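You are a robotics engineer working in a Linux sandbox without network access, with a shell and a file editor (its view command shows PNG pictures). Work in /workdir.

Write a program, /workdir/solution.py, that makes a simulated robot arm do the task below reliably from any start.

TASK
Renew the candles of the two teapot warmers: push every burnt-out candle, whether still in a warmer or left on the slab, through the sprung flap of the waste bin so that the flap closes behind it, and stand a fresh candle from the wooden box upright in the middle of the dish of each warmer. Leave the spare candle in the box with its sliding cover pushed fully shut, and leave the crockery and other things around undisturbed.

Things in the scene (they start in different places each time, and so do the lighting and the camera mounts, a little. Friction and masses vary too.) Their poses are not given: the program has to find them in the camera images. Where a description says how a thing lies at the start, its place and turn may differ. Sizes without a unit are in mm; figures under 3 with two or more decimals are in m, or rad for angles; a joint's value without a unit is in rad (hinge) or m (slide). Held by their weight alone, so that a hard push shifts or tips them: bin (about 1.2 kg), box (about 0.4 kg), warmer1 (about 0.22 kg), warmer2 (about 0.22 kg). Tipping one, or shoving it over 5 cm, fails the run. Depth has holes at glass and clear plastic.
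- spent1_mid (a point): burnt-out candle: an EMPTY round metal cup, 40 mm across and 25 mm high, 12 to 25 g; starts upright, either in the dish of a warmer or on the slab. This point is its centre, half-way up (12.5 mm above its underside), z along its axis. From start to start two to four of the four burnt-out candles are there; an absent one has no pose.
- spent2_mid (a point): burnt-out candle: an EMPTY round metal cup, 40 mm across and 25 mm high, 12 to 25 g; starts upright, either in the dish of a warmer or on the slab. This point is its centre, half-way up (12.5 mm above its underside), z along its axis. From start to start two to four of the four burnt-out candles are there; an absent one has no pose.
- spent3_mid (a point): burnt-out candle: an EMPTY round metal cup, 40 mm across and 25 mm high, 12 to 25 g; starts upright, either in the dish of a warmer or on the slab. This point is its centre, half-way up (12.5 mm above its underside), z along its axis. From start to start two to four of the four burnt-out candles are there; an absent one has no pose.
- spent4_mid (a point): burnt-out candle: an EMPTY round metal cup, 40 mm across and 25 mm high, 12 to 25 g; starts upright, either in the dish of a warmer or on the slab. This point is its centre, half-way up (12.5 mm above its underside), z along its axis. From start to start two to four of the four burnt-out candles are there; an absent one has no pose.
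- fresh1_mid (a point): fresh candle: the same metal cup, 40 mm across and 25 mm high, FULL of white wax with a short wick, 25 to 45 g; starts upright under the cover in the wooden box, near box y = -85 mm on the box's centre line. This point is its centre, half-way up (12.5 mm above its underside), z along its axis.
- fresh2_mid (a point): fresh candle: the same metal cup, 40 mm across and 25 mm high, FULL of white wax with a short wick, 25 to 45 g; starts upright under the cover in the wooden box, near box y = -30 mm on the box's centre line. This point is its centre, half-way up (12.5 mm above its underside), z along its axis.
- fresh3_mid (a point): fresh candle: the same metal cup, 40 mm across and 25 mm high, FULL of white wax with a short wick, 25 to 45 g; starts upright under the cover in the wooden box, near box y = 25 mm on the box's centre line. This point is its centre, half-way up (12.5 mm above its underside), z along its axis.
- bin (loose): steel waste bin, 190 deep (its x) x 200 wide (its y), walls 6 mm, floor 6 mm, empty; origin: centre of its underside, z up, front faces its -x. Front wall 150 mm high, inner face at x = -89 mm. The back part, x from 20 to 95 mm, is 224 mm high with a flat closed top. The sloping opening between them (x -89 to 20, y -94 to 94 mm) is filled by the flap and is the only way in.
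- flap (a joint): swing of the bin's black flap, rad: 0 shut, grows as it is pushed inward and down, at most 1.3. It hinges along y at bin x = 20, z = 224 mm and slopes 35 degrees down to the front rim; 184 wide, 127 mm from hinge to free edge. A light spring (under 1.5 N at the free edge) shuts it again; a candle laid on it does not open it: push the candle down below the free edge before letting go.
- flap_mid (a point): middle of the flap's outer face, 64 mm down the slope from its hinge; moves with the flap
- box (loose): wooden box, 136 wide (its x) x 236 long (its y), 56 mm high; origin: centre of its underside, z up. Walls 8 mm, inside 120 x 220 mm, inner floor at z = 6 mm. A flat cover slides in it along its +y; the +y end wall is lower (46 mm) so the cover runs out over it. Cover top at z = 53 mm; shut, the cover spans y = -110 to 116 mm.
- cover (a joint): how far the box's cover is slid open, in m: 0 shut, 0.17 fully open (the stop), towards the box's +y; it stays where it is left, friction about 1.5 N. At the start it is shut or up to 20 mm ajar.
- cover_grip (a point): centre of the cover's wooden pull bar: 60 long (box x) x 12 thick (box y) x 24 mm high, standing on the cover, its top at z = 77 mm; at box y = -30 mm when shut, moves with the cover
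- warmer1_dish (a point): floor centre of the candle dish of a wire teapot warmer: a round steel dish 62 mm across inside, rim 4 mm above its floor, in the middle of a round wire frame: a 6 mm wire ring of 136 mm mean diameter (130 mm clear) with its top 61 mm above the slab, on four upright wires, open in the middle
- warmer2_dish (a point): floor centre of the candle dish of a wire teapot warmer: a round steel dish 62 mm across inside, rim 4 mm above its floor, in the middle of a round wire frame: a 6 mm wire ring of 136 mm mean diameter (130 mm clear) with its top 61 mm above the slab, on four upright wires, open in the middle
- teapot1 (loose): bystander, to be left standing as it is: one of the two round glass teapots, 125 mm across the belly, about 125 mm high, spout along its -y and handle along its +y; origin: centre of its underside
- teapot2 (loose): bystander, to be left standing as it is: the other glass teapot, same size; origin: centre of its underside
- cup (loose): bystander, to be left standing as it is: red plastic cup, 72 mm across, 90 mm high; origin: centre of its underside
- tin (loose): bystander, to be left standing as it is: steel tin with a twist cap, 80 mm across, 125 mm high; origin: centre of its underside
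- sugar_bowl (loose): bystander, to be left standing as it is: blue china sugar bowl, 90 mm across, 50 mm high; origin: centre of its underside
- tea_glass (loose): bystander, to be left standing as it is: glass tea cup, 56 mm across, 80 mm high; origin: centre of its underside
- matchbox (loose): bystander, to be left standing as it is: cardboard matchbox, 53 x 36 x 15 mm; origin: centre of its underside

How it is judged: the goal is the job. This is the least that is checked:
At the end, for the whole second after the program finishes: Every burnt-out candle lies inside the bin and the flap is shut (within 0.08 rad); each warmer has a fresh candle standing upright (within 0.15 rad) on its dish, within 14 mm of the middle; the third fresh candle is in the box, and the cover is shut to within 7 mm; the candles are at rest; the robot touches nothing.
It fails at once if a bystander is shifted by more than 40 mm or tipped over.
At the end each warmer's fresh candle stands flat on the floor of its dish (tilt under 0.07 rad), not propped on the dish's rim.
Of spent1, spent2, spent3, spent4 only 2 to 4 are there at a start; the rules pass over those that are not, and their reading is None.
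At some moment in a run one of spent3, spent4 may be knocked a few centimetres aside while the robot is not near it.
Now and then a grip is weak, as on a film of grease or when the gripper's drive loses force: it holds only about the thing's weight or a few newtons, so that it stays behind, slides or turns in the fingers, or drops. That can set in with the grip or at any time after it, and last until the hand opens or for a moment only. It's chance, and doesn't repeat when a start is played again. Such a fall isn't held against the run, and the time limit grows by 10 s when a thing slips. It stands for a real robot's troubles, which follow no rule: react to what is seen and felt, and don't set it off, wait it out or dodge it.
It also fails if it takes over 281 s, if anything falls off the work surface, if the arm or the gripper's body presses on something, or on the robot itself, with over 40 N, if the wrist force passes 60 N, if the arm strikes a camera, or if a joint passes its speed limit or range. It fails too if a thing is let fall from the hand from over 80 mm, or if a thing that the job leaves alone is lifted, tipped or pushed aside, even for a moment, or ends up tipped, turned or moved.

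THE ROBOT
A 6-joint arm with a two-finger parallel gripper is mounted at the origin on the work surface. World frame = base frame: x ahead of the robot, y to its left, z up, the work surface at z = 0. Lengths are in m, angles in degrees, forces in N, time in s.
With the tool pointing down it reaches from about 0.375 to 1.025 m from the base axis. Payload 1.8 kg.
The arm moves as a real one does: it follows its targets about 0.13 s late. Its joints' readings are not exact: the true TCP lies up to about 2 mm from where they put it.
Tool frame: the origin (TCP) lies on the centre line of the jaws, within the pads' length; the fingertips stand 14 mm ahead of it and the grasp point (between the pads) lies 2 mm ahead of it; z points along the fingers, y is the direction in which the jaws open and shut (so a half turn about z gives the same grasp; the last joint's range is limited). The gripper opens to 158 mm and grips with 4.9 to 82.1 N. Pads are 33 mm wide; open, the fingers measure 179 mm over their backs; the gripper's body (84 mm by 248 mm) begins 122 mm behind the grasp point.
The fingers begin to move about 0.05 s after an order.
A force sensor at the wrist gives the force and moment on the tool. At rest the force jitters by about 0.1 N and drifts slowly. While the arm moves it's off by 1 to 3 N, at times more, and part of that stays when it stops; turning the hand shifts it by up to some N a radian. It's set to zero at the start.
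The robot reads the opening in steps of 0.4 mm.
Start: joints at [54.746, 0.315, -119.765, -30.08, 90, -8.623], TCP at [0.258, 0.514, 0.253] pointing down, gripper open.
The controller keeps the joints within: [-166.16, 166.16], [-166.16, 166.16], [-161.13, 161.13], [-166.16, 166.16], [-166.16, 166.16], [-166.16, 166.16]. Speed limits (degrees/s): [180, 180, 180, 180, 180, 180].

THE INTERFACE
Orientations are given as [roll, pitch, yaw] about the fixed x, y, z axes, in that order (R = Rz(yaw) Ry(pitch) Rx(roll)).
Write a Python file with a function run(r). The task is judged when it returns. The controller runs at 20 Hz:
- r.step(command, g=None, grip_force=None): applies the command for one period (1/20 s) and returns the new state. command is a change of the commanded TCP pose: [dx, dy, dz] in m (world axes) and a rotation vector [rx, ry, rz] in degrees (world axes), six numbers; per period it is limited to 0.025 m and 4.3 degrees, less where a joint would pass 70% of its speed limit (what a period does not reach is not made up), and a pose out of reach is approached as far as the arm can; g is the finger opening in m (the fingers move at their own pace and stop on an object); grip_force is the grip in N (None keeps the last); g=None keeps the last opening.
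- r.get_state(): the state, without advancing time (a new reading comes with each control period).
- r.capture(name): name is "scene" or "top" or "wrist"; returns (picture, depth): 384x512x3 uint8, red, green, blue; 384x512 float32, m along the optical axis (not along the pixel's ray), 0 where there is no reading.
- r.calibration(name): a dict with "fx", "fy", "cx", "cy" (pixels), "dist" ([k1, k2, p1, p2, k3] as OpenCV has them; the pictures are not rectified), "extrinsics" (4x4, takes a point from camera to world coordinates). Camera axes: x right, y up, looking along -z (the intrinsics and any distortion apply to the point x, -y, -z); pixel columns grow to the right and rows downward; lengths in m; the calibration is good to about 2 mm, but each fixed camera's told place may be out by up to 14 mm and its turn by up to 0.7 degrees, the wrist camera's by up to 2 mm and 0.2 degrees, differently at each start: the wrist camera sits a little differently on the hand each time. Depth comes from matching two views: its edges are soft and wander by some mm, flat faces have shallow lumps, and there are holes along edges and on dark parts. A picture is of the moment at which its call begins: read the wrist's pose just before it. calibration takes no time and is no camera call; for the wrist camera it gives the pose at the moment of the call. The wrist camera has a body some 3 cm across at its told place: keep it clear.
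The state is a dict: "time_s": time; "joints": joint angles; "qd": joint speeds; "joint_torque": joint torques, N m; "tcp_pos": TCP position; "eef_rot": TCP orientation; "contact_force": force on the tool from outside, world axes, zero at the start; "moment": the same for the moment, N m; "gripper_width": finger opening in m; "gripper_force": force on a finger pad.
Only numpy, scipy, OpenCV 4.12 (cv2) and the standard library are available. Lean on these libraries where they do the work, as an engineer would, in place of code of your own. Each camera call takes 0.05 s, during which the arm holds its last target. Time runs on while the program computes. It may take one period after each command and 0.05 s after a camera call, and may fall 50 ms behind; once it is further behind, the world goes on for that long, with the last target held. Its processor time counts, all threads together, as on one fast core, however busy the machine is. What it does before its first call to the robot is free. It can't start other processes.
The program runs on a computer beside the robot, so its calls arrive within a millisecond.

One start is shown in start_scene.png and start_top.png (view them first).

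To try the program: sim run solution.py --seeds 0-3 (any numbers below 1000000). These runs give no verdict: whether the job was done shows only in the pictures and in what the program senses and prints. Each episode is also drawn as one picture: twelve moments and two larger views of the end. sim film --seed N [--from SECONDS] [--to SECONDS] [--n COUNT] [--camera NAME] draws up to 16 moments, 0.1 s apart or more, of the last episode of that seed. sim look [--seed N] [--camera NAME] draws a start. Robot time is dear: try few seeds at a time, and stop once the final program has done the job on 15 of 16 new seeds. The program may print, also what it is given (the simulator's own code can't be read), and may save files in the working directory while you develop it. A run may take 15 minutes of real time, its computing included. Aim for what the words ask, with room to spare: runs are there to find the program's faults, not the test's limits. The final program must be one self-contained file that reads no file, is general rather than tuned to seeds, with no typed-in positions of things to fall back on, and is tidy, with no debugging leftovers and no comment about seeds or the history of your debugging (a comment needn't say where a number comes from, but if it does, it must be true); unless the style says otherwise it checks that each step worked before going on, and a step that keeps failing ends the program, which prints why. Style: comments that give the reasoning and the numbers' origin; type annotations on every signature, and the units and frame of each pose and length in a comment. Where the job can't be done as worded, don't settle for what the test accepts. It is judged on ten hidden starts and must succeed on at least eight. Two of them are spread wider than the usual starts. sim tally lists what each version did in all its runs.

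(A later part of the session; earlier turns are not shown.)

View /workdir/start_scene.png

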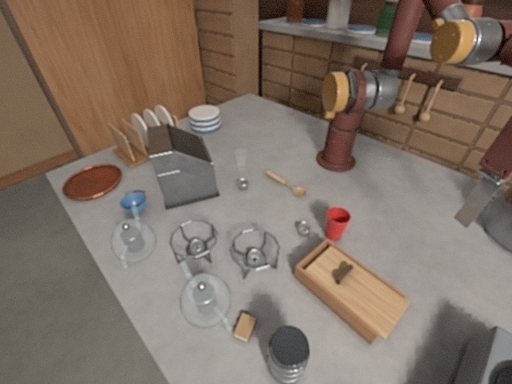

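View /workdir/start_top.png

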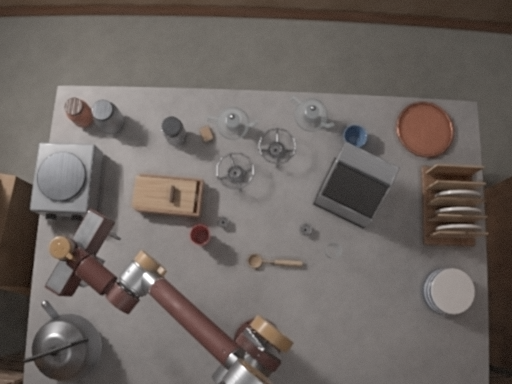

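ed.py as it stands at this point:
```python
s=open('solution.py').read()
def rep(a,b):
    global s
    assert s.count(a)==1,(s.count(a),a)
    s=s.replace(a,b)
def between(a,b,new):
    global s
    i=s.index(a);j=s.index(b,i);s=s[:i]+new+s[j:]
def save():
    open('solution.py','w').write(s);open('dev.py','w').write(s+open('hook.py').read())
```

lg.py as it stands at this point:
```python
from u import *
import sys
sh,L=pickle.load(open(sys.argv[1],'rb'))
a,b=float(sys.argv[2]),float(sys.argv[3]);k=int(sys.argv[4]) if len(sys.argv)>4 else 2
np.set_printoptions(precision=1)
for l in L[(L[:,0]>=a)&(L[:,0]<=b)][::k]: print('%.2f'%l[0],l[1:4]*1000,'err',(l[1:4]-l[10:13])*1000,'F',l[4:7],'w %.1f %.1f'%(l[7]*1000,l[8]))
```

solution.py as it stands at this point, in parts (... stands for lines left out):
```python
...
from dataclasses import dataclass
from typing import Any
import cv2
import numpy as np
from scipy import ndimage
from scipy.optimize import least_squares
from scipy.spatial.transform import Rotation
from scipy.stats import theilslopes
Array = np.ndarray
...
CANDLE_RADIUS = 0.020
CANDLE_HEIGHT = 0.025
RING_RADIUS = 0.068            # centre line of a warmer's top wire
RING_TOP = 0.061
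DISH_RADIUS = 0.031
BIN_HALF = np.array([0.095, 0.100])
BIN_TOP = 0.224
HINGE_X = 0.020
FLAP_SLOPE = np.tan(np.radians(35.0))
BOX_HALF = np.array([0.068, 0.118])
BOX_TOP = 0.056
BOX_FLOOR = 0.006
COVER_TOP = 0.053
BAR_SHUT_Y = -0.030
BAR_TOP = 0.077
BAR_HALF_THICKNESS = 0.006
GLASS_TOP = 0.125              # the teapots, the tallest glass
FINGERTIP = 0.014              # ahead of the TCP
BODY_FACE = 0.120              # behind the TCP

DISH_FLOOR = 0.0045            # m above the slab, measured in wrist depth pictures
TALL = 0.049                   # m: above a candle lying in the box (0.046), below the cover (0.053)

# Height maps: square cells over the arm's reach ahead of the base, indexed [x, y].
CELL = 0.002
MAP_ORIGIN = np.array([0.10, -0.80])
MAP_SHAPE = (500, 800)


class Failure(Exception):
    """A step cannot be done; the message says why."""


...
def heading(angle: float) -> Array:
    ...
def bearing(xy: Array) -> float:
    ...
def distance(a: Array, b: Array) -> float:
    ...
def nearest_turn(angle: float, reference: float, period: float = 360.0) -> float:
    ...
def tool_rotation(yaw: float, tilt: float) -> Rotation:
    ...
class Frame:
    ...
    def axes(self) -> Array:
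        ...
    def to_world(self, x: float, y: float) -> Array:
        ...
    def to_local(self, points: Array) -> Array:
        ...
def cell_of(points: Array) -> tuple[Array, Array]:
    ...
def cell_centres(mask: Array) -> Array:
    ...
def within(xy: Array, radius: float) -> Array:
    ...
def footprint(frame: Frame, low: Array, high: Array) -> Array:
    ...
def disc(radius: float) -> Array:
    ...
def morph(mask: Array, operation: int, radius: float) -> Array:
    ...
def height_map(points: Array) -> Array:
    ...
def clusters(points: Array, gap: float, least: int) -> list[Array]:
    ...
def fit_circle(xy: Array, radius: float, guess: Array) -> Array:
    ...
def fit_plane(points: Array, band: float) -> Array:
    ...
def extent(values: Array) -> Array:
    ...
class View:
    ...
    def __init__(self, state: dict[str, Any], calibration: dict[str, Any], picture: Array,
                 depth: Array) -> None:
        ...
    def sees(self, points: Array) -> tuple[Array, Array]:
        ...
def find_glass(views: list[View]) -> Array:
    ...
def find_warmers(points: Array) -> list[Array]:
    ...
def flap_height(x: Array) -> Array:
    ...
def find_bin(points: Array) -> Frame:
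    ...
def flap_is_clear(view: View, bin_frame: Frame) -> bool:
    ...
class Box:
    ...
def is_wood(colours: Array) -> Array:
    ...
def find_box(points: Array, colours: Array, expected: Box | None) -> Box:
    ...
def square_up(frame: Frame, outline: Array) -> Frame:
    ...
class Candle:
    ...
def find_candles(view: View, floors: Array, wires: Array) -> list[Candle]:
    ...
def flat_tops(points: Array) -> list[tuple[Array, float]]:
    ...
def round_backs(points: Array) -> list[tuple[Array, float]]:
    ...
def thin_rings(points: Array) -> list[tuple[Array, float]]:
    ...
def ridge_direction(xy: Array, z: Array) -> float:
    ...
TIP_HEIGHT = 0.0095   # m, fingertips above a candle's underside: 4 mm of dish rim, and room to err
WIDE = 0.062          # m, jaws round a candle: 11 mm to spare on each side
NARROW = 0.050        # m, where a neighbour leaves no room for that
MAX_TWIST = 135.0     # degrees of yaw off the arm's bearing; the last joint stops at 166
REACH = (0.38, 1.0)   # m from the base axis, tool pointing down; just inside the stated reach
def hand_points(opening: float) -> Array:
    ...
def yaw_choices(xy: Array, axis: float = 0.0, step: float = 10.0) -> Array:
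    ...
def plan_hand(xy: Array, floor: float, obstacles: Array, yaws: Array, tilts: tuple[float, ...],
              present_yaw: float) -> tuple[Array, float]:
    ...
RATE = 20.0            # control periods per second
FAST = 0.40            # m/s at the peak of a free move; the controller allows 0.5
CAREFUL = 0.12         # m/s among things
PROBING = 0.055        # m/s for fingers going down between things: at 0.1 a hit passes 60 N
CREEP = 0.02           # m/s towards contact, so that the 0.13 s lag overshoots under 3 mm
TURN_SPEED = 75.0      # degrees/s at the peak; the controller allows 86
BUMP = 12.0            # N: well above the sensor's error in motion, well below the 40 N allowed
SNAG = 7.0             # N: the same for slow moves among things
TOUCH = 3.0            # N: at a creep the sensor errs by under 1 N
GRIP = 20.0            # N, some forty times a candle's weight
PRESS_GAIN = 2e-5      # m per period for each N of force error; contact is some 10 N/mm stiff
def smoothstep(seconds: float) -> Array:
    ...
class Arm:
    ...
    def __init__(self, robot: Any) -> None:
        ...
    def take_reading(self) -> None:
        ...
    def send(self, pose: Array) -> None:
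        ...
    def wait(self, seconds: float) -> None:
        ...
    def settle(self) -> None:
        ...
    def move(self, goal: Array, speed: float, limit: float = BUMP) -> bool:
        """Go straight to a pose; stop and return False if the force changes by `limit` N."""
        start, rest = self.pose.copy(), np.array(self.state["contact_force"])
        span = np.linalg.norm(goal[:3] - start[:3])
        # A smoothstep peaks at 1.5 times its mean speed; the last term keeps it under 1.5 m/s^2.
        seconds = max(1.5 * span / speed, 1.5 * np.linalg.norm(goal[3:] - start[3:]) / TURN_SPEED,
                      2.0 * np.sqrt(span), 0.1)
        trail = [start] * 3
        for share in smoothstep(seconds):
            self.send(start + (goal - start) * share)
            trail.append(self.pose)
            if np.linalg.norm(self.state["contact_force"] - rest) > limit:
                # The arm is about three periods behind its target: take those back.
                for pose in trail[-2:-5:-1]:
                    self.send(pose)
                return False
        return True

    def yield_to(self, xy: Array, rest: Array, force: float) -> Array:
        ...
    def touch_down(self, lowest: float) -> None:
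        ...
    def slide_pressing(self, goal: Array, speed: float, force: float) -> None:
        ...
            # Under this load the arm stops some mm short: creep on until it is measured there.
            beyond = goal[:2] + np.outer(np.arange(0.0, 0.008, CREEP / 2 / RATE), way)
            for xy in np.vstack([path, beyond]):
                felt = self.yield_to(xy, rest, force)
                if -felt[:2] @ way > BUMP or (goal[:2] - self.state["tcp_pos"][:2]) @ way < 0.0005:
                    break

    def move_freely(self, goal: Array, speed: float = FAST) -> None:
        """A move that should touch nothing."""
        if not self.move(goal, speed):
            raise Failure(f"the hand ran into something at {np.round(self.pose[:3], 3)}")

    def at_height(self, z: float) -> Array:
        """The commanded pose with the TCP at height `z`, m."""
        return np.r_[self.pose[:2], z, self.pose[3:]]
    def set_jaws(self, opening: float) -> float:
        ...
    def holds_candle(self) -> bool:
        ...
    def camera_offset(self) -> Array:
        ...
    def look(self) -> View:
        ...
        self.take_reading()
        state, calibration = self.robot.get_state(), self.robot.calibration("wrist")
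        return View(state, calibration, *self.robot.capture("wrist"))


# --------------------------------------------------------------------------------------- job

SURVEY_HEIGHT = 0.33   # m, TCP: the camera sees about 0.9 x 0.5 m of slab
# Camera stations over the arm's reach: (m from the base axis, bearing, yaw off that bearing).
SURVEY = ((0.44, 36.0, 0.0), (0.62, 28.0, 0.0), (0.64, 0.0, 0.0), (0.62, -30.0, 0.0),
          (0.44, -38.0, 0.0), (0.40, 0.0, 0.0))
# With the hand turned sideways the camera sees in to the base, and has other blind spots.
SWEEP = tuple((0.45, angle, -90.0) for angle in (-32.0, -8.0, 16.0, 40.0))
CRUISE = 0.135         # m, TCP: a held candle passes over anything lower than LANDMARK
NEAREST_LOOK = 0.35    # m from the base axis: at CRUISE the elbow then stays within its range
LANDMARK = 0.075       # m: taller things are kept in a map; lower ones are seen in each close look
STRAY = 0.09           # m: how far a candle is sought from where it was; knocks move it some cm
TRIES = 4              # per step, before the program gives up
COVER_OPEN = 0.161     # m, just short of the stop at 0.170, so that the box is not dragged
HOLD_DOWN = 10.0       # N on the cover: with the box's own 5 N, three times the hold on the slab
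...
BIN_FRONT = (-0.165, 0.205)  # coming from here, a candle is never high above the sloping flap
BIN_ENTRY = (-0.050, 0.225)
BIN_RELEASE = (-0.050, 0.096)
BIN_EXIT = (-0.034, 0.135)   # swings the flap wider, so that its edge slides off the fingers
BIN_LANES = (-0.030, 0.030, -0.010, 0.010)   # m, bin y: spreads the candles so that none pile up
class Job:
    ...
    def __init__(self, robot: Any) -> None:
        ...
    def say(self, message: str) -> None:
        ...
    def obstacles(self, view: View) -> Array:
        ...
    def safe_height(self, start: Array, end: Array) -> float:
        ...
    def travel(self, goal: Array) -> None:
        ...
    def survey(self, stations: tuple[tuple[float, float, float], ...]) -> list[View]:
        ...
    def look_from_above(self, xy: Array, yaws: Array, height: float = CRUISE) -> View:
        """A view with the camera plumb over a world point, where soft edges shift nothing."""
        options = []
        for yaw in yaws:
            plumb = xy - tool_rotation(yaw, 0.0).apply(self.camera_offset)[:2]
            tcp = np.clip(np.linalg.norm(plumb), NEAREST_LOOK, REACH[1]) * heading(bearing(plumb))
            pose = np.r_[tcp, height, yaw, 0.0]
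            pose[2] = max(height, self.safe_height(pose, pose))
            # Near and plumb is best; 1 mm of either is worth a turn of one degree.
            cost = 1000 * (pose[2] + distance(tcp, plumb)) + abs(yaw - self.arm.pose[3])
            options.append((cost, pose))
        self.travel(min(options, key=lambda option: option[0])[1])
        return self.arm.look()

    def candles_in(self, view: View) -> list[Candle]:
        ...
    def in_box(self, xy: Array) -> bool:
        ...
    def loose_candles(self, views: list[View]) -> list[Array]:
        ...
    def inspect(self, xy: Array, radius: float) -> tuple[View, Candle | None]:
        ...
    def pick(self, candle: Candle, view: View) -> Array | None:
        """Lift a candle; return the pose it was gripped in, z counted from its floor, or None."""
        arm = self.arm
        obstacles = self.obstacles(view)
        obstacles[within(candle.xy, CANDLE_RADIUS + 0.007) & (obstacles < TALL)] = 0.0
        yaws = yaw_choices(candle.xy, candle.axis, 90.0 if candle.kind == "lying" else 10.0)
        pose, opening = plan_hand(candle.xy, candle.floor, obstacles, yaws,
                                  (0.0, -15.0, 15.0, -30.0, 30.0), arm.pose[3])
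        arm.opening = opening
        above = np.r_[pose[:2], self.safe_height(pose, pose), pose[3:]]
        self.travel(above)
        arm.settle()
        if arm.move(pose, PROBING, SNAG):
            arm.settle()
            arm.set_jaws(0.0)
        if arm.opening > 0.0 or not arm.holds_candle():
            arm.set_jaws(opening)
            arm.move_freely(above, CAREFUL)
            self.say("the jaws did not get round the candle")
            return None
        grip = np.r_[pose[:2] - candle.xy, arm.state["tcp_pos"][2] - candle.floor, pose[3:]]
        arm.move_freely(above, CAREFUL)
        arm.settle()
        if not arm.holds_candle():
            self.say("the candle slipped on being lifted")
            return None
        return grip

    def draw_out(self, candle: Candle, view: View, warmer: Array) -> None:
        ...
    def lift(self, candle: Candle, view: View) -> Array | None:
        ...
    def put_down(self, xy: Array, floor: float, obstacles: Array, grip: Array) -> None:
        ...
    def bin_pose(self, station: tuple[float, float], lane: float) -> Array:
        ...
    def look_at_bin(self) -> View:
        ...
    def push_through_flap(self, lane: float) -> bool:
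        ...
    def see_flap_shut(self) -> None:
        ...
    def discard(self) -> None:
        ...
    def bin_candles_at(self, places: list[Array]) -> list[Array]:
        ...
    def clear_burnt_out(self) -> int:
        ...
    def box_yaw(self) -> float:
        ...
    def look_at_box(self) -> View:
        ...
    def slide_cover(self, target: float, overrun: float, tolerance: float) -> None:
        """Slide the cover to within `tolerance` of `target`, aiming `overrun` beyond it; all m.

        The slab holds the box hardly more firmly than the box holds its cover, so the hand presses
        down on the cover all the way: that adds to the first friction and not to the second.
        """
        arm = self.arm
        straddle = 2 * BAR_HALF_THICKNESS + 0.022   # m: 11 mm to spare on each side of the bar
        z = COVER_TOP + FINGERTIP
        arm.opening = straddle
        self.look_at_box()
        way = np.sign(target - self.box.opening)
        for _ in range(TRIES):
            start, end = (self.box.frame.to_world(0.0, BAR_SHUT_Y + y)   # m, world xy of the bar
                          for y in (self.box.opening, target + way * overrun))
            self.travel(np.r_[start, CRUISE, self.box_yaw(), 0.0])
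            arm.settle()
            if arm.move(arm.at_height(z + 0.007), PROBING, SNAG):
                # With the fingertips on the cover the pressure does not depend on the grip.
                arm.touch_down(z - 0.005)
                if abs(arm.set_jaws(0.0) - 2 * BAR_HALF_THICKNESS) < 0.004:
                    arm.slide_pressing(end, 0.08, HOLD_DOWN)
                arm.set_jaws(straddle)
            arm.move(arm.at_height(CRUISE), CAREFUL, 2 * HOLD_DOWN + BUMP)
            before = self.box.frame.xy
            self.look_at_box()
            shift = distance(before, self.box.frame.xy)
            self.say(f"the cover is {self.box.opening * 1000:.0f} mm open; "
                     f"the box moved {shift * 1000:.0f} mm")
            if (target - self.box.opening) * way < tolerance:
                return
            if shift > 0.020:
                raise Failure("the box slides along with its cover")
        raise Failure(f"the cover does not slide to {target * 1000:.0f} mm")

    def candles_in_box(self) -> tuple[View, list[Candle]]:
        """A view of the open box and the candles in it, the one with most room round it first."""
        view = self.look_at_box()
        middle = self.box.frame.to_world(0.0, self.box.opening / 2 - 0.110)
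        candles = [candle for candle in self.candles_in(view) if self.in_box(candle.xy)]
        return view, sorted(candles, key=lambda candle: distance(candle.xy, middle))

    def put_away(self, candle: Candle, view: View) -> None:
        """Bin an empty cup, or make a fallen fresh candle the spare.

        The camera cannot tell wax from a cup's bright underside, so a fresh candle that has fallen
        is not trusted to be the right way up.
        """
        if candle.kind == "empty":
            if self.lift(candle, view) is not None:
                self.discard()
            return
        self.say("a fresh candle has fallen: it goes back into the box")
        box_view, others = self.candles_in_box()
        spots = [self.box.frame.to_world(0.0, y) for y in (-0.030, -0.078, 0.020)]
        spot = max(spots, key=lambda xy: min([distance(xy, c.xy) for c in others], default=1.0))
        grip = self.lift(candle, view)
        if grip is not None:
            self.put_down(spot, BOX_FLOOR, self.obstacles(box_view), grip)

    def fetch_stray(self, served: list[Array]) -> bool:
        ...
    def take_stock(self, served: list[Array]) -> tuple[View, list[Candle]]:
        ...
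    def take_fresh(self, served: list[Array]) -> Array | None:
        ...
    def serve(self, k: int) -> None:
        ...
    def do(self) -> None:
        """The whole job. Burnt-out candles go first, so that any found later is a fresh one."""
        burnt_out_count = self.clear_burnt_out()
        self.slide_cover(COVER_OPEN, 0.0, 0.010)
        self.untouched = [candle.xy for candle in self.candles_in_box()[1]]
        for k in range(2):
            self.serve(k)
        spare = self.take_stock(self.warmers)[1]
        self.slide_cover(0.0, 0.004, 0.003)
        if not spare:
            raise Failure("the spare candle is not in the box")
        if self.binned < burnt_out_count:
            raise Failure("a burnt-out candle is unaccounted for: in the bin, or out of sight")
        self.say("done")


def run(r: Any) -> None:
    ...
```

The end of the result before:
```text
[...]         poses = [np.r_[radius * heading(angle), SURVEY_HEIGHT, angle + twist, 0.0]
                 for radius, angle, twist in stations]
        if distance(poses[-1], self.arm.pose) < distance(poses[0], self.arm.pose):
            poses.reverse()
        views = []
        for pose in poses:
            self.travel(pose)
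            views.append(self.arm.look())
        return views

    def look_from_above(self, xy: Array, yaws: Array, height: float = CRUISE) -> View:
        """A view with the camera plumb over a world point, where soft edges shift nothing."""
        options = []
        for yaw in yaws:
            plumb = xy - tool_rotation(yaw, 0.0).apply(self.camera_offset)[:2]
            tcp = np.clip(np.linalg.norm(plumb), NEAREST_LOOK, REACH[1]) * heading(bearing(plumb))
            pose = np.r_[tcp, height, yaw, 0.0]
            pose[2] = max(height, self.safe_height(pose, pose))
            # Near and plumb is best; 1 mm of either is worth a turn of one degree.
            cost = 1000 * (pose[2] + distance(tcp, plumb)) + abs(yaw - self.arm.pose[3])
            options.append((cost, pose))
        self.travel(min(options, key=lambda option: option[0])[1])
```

```bash
cd /workdir; python3 - <<'E'
from ed import *
rep("SURVEY_HEIGHT = 0.33   # m, TCP: the camera sees about 0.9 x 0.5 m of slab","SURVEY_HEIGHT = 0.33   # m, TCP: the camera sees about 1 x 0.6 m of slab")
rep("# Camera stations over the arm's reach: (m from the base axis, bearing, yaw off that bearing).","# TCP stations over the arm's reach: (m from the base axis, bearing, yaw off it in degrees).")
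rep("MAP_ORIGIN = np.array([0.10, -0.80])\n","MAP_ORIGIN = np.array([0.10, -0.80])   # m, world\n")
rep("CELL = 0.002\n","CELL = 0.002                           # m\n")
rep("        z = COVER_TOP + FINGERTIP\n","        z = COVER_TOP + FINGERTIP                   # m, world: TCP with the fingertips on the cover\n")
rep('''"""Lift a candle; return the pose it was gripped in, z counted from its floor, or None."""''','''"""Lift a candle; return the gripping pose, counted from the candle's foot, or None."""''')
rep('''"""Go straight to a pose; stop and return False if the force changes by `limit` N."""''','''"""Go straight to a pose at `speed` m/s; stop with False if the force changes `limit` N."""''')
rep('''"""A view with the camera plumb over a world point, where soft edges shift nothing."""''','''"""A view with the camera plumb over a world point (m), where soft edges shift nothing.

        The hand takes one of `yaws` (degrees) and keeps its TCP at least `height` m up.
        """''')
rep("        spots = [self.box.frame.to_world(0.0, y) for y in (-0.030, -0.078, 0.020)]","        # Three places on the box's centre line (m, box y), clear of the end wall and the cover.\n        spots = [self.box.frame.to_world(0.0, y) for y in (-0.030, -0.078, 0.020)]")
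rep("        middle = self.box.frame.to_world(0.0, self.box.opening / 2 - 0.110)","        # m, world: the middle of the gap, which starts at the end wall, box y = -0.110.\n        middle = self.box.frame.to_world(0.0, self.box.opening / 2 - 0.110)")
rep("        self.slide_cover(0.0, 0.004, 0.003)\n","        # The box creeps a few mm with its cover, so aim that much past shut.\n        self.slide_cover(0.0, 0.004, 0.003)\n")
save()
E
awk 'length>100' solution.py; sim run solution.py --seeds 200-207
```

```text
seed 200: ran (171.4 s, 1.55 s of it while the program computed)
  peaks (forces smoothed over 0.04 s; joint_speed as a share of its limit): {'wrist_N': 15.08, 'joint_speed': 0.51}
  printed:
      21.9 s  the candle slipped on being lifted
      29.7 s  the candle slipped on being lifted
      43.0 s  a burnt-out candle is in the bin
      60.5 s  a burnt-out candle is in the bin
      81.6 s  the cover is 160 mm open; the box moved 4 mm
     103.0 s  a fresh candle stands 0.2 mm from the middle of warmer 1
     124.3 s  a fresh candle stands 0.4 mm from the middle of warmer 2
     140.9 s  the cover is 5 mm open; the box moved 6 mm
     150.6 s  the cover is 5 mm open; the box moved 5 mm
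     160.4 s  the cover is 5 mm open; the box moved 5 mm
     170.1 s  the cover is 5 mm open; the box moved 5 mm
    stopped: the cover does not slide to 0 mm
seed 201: ran (161.92 s, 1.57 s of it while the program computed)
  peaks (forces smoothed over 0.04 s; joint_speed as a share of its limit): {'wrist_N': 12.24, 'joint_speed': 0.53}
  printed:
      28.9 s  a burnt-out candle is in the bin
      45.6 s  a burnt-out candle is in the bin
      62.4 s  a burnt-out candle is in the bin
      83.3 s  a burnt-out candle is in the bin
     104.3 s  the cover is 157 mm open; the box moved 5 mm
     124.2 s  a fresh candle stands 0.9 mm from the middle of warmer 1
     144.7 s  a fresh candle stands 2.0 mm from the middle of warmer 2
     160.6 s  the cover is -0 mm open; the box moved 6 mm
     160.6 s  done
seed 202: ran (126.9 s, 1.35 s of it while the program computed)
  peaks (forces smoothed over 0.04 s; joint_speed as a share of its limit): {'wrist_N': 13.33, 'joint_speed': 0.61}
  printed:
      27.9 s  a burnt-out candle is in the bin
      46.1 s  a burnt-out candle is in the bin
      68.1 s  the cover is 160 mm open; the box moved 6 mm
      88.2 s  a fresh candle stands 2.2 mm from the middle of warmer 1
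     109.3 s  a fresh candle stands 0.2 mm from the middle of warmer 2
     125.5 s  the cover is 3 mm open; the box moved 4 mm
     125.5 s  done
seed 203: ran (125.35 s, 1.3 s of it while the program computed)
  peaks (forces smoothed over 0.04 s; joint_speed as a share of its limit): {'wrist_N': 12.36, 'joint_speed': 0.46}
  printed:
      28.2 s  a burnt-out candle is in the bin
      46.7 s  a burnt-out candle is in the bin
      68.0 s  the cover is 159 mm open; the box moved 5 mm
      88.3 s  a fresh candle stands 2.2 mm from the middle of warmer 1
     108.1 s  a fresh candle stands 0.6 mm from the middle of warmer 2
     124.0 s  the cover is 1 mm open; the box moved 6 mm
     124.0 s  done
seed 204: ran (155.6 s, 1.5 s of it while the program computed)
  peaks (forces smoothed over 0.04 s; joint_speed as a share of its limit): {'wrist_N': 12.58, 'joint_speed': 0.54}
  printed:
      28.2 s  a burnt-out candle is in the bin
      44.0 s  a burnt-out candle is in the bin
      61.4 s  a burnt-out candle is in the bin
      76.6 s  a burnt-out candle is in the bin
      97.7 s  the cover is 158 mm open; the box moved 5 mm
     119.5 s  a fresh candle stands 0.3 mm from the middle of warmer 1
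     139.2 s  a fresh candle stands 0.7 mm from the middle of warmer 2
     154.2 s  the cover is 2 mm open; the box moved 4 mm
     154.2 s  done
seed 205: ran (128.01 s, 1.16 s of it while the program computed)
  peaks (forces smoothed over 0.04 s; joint_speed as a share of its limit): {'wrist_N': 13.81, 'joint_speed': 0.56}
  printed:
      27.1 s  a burnt-out candle is in the bin
      45.4 s  a burnt-out candle is in the bin
      66.2 s  the cover is 158 mm open; the box moved 5 mm
      86.9 s  a fresh candle stands 0.6 mm from the middle of warmer 1
     109.2 s  a fresh candle stands 1.7 mm from the middle of warmer 2
     126.7 s  the cover is 1 mm open; the box moved 4 mm
     126.7 s  done
seed 206: ran (146.5 s, 1.4 s of it while the program computed)
  peaks (forces smoothed over 0.04 s; joint_speed as a share of its limit): {'wrist_N': 15.89, 'joint_speed': 0.5}
  printed:
      28.0 s  a burnt-out candle is in the bin
      45.0 s  a burnt-out candle is in the bin
      55.9 s  the candle slipped on being lifted
      69.2 s  a burnt-out candle is in the bin
      90.8 s  the cover is 157 mm open; the box moved 6 mm
     109.9 s  a fresh candle stands 1.0 mm from the middle of warmer 1
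     129.6 s  a fresh candle stands 3.3 mm from the middle of warmer 2
     145.2 s  the cover is 0 mm open; the box moved 6 mm
     145.2 s  done
seed 207: ran (127.05 s, 1.2 s of it while the program computed)
  peaks (forces smoothed over 0.04 s; joint_speed as a share of its limit): {'wrist_N': 13.86, 'joint_speed': 0.55}
  printed:
      28.0 s  a burnt-out candle is in the bin
      44.5 s  a burnt-out candle is in the bin
      69.2 s  the cover is 157 mm open; the box moved 5 mm
      90.0 s  a fresh candle stands 2.5 mm from the middle of warmer 1
     110.0 s  a fresh candle stands 2.6 mm from the middle of warmer 2
     125.7 s  the cover is -0 mm open; the box moved 4 mm
     125.7 s  done
seed 200 drawn, picture: /workdir/pics/film_54_200.png
seed 201 drawn, picture: /workdir/pics/film_54_201.png
seed 202 drawn, picture: /workdir/pics/film_54_202.png
seed 203 drawn, picture: /workdir/pics/film_54_203.png
seed 204 drawn, picture: /workdir/pics/film_54_204.png
seed 205 drawn, picture: /workdir/pics/film_54_205.png
seed 206 drawn, picture: /workdir/pics/film_54_206.png
seed 207 drawn, picture: /workdir/pics/film_54_207.png
8 run
```

View /workdir/pics/film_54_200.png

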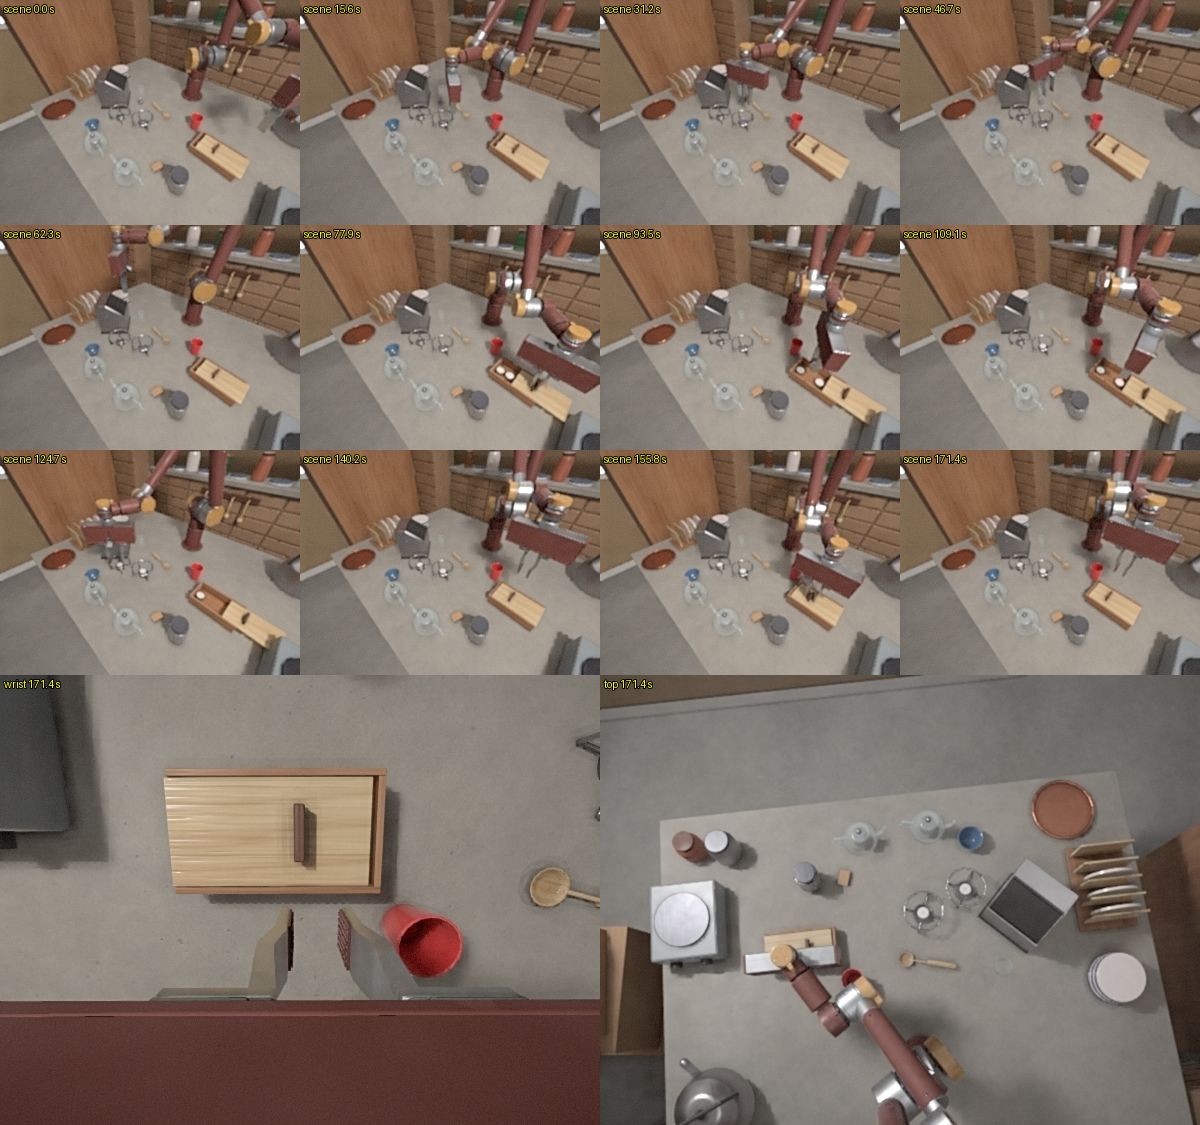

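```bash
cd /workdir; python3 - <<'E'
from ed import *
rep('''                    break

    def move_freely''','''                    break
        # Fingertips opening under load would drag what they press on, so unload first. The arm's
        # shortfall shrinks with the load: take it out of the command in step, or the hand runs on.
        here = np.array(self.state["tcp_pos"][:2])
        shortfall = self.pose[:2] - here
        for _ in range(round(2.0 * RATE)):
            load = self.state["contact_force"][2] - rest[2]
            self.yield_to(here + shortfall * np.clip(load / force, 0.0, 1.0), rest, -TOUCH)
            if load < 0.0:
                break

    def move_freely''')
save()
E
cat dev.py > devi.py; cat >> devi.py <<'E'
def _d(J):
    J.slide_cover(COVER_OPEN,0,.01); J.slide_cover(0,.004,.003)
Job.do=_d
E
sim run devi.py --seeds 200,202,101 | grep -v 'drawn\|loose\|weak'; f=$(ls -t data/r_* | head -1); python3 lg.py $f 35.5 39.5 2
```

```text
seed 200: ran (44.51 s, 0.61 s of it while the program computed)
  peaks (forces smoothed over 0.04 s; joint_speed as a share of its limit): {'wrist_N': 11.77, 'joint_speed': 0.35}
  printed:
      28.2 s  the cover is 156 mm open; the box moved 3 mm
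      43.2 s  the cover is -1 mm open; the box moved 7 mm
    data/r_286706608878.pkl
seed 202: ran (45.13 s, 0.68 s of it while the program computed)
  peaks (forces smoothed over 0.04 s; joint_speed as a share of its limit): {'wrist_N': 12.26, 'joint_speed': 0.29}
  printed:
      28.8 s  the cover is 159 mm open; the box moved 4 mm
      43.8 s  the cover is -0 mm open; the box moved 7 mm
    data/r_286962664129.pkl
seed 101: ran (45.16 s, 0.66 s of it while the program computed)
  peaks (forces smoothed over 0.04 s; joint_speed as a share of its limit): {'wrist_N': 11.81, 'joint_speed': 0.34}
  printed:
      29.0 s  the cover is 157 mm open; the box moved 5 mm
      43.8 s  the cover is -0 mm open; the box moved 9 mm
    data/r_287181675896.pkl
3 run
35.51 [420.7 534.9  71.4] err [-0.7  0.3 -0.1] F [-0.1 -0.1 -1. ] w 11.8 20.0
35.61 [420.8 534.9  71.4] err [-0.6  0.3 -0.1] F [ 0.   0.2 -2.2] w 11.8 20.0
35.71 [420.8 534.9  71.4] err [-0.6  0.3  0.1] F [-0.3  0.1 -1.6] w 11.8 20.0
35.81 [420.7 534.9  71.4] err [-0.6  0.3  0.5] F [-0.3  0.3 -1.7] w 11.8 20.0
35.91 [420.7 534.9  71.4] err [-0.6  0.3  0.9] F [-0.3  0.6 -1.9] w 11.8 20.0
36.01 [420.8 534.9  71.4] err [-0.6  0.3  1.3] F [-0.3  0.7 -2. ] w 11.8 20.0
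36.11 [420.7 534.9  71.4] err [-0.6  0.3  1.6] F [-0.5  0.8 -1.8] w 11.8 20.0
36.21 [420.8 534.8  71.4] err [-0.6  0.2  2. ] F [-0.5  0.8 -1.8] w 11.8 20.0
36.31 [420.8 534.8  71.3] err [-0.6  0.2  2.4] F [-3.  -1.9  3.6] w 11.8 20.0
36.41 [421.3 535.5  71.3] err [-0.1  0.9  2.6] F [-3.3 -1.6  5.6] w 11.8 20.0
36.51 [421.7 535.7  71.3] err [0.3 1.1 2.7] F [-3.3 -2.4  7.9] w 11.8 20.0
36.61 [421.8 535.8  71.3] err [0.5 1.7 2.7] F [-3.2 -1.1  7.2] w 11.8 20.0
36.71 [421.8 535.9  71.3] err [0.5 3.2 2.7] F [-3.6 -1.9  7.3] w 11.8 20.0
36.81 [421.9 536.   71.3] err [0.7 5.7 2.7] F [-3.4 -1.6  6.2] w 11.8 20.0
36.91 [421.8 535.8  71.3] err [0.8 8.7 2.8] F [-2.3  1.8  7.9] w 11.8 20.0
37.01 [421.7 533.1  71.3] err [ 0.8 10.   2.8] F [-2.7  1.2  8.5] w 11.8 20.0
37.11 [421.6 529.   71.2] err [ 0.9 10.6  2.7] F [-2.1  1.1  8.4] w 11.8 20.0
37.21 [421.4 524.1  71.2] err [ 1.  11.   2.7] F [-2.1  1.5  8.3] w 11.8 20.0
37.31 [421.3 518.7  71.3] err [ 1.  11.4  2.7] F [-2.4  1.3  8.1] w 11.8 20.0
37.41 [421.1 512.6  71.2] err [ 1.1 11.7  2.7] F [-3.   1.6  7.8] w 11.8 20.0
37.51 [420.9 506.1  71.2] err [ 1.2 12.   2.7] F [-2.8  0.8  7.6] w 11.8 20.0
37.61 [420.7 499.2  71.2] err [ 1.3 12.2  2.6] F [-1.7  1.8  7.4] w 11.8 20.0
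37.71 [420.5 491.9  71.2] err [ 1.4 12.3  2.7] F [-1.9  1.3  6.6] w 11.8 20.0
37.81 [420.2 484.4  71.2] err [ 1.4 12.5  2.7] F [-2.2  1.6  7.2] w 11.8 20.0
37.91 [420.  476.6  71.2] err [ 1.5 12.5  2.7] F [-2.6  1.4  7.4] w 11.8 20.0
38.01 [419.8 468.8  71.2] err [ 1.6 12.6  2.7] F [-3.   2.   7.6] w 11.8 20.0
38.11 [419.5 460.9  71.1] err [ 1.7 12.5  2.7] F [-1.8  1.3  7.2] w 11.8 20.0
38.21 [419.3 453.   71.2] err [ 1.8 12.5  2.7] F [-1.8  1.5  7.2] w 11.8 20.0
38.31 [419.1 445.1  71.2] err [ 1.8 12.3  2.8] F [-2.5  0.8  7.1] w 11.8 20.0
38.41 [418.8 437.4  71.1] err [ 1.9 12.1  2.7] F [-2.4  1.1  7.5] w 11.8 20.0
38.51 [418.6 429.9  71.1] err [ 1.9 11.9  2.7] F [-2.4  2.   7.2] w 11.8 20.0
38.61 [418.4 422.6  71.1] err [ 2.  11.6  2.7] F [-2.4  1.2  7. ] w 11.8 20.0
38.71 [418.2 415.7  71.1] err [ 2.1 11.3  2.8] F [-2.3  1.5  6.4] w 11.8 20.0
38.81 [418.  409.2  71.1] err [ 2.1 10.9  2.8] F [-2.7  0.8  7.3] w 11.8 20.0
38.91 [417.8 403.2  71. ] err [ 2.2 10.5  2.8] F [-2.9  1.2  7.1] w 11.8 20.0
39.01 [417.7 397.6  71. ] err [2.3 9.9 2.8] F [-2.2  0.2  6.7] w 11.8 20.0
39.11 [417.6 392.8  71. ] err [2.3 9.4 2.8] F [-2.6  0.5  6.8] w 11.8 20.0
39.21 [417.5 388.7  71. ] err [2.4 8.9 2.9] F [-2.7  0.4  6.9] w 11.8 20.0
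39.31 [417.4 385.3  71. ] err [2.4 8.3 2.9] F [-2.8  0.9  7.2] w 11.8 20.0
39.41 [417.3 382.7  71. ] err [2.4 7.7 2.9] F [-3.2  1.1  7.8] w 11.8 20.0
```

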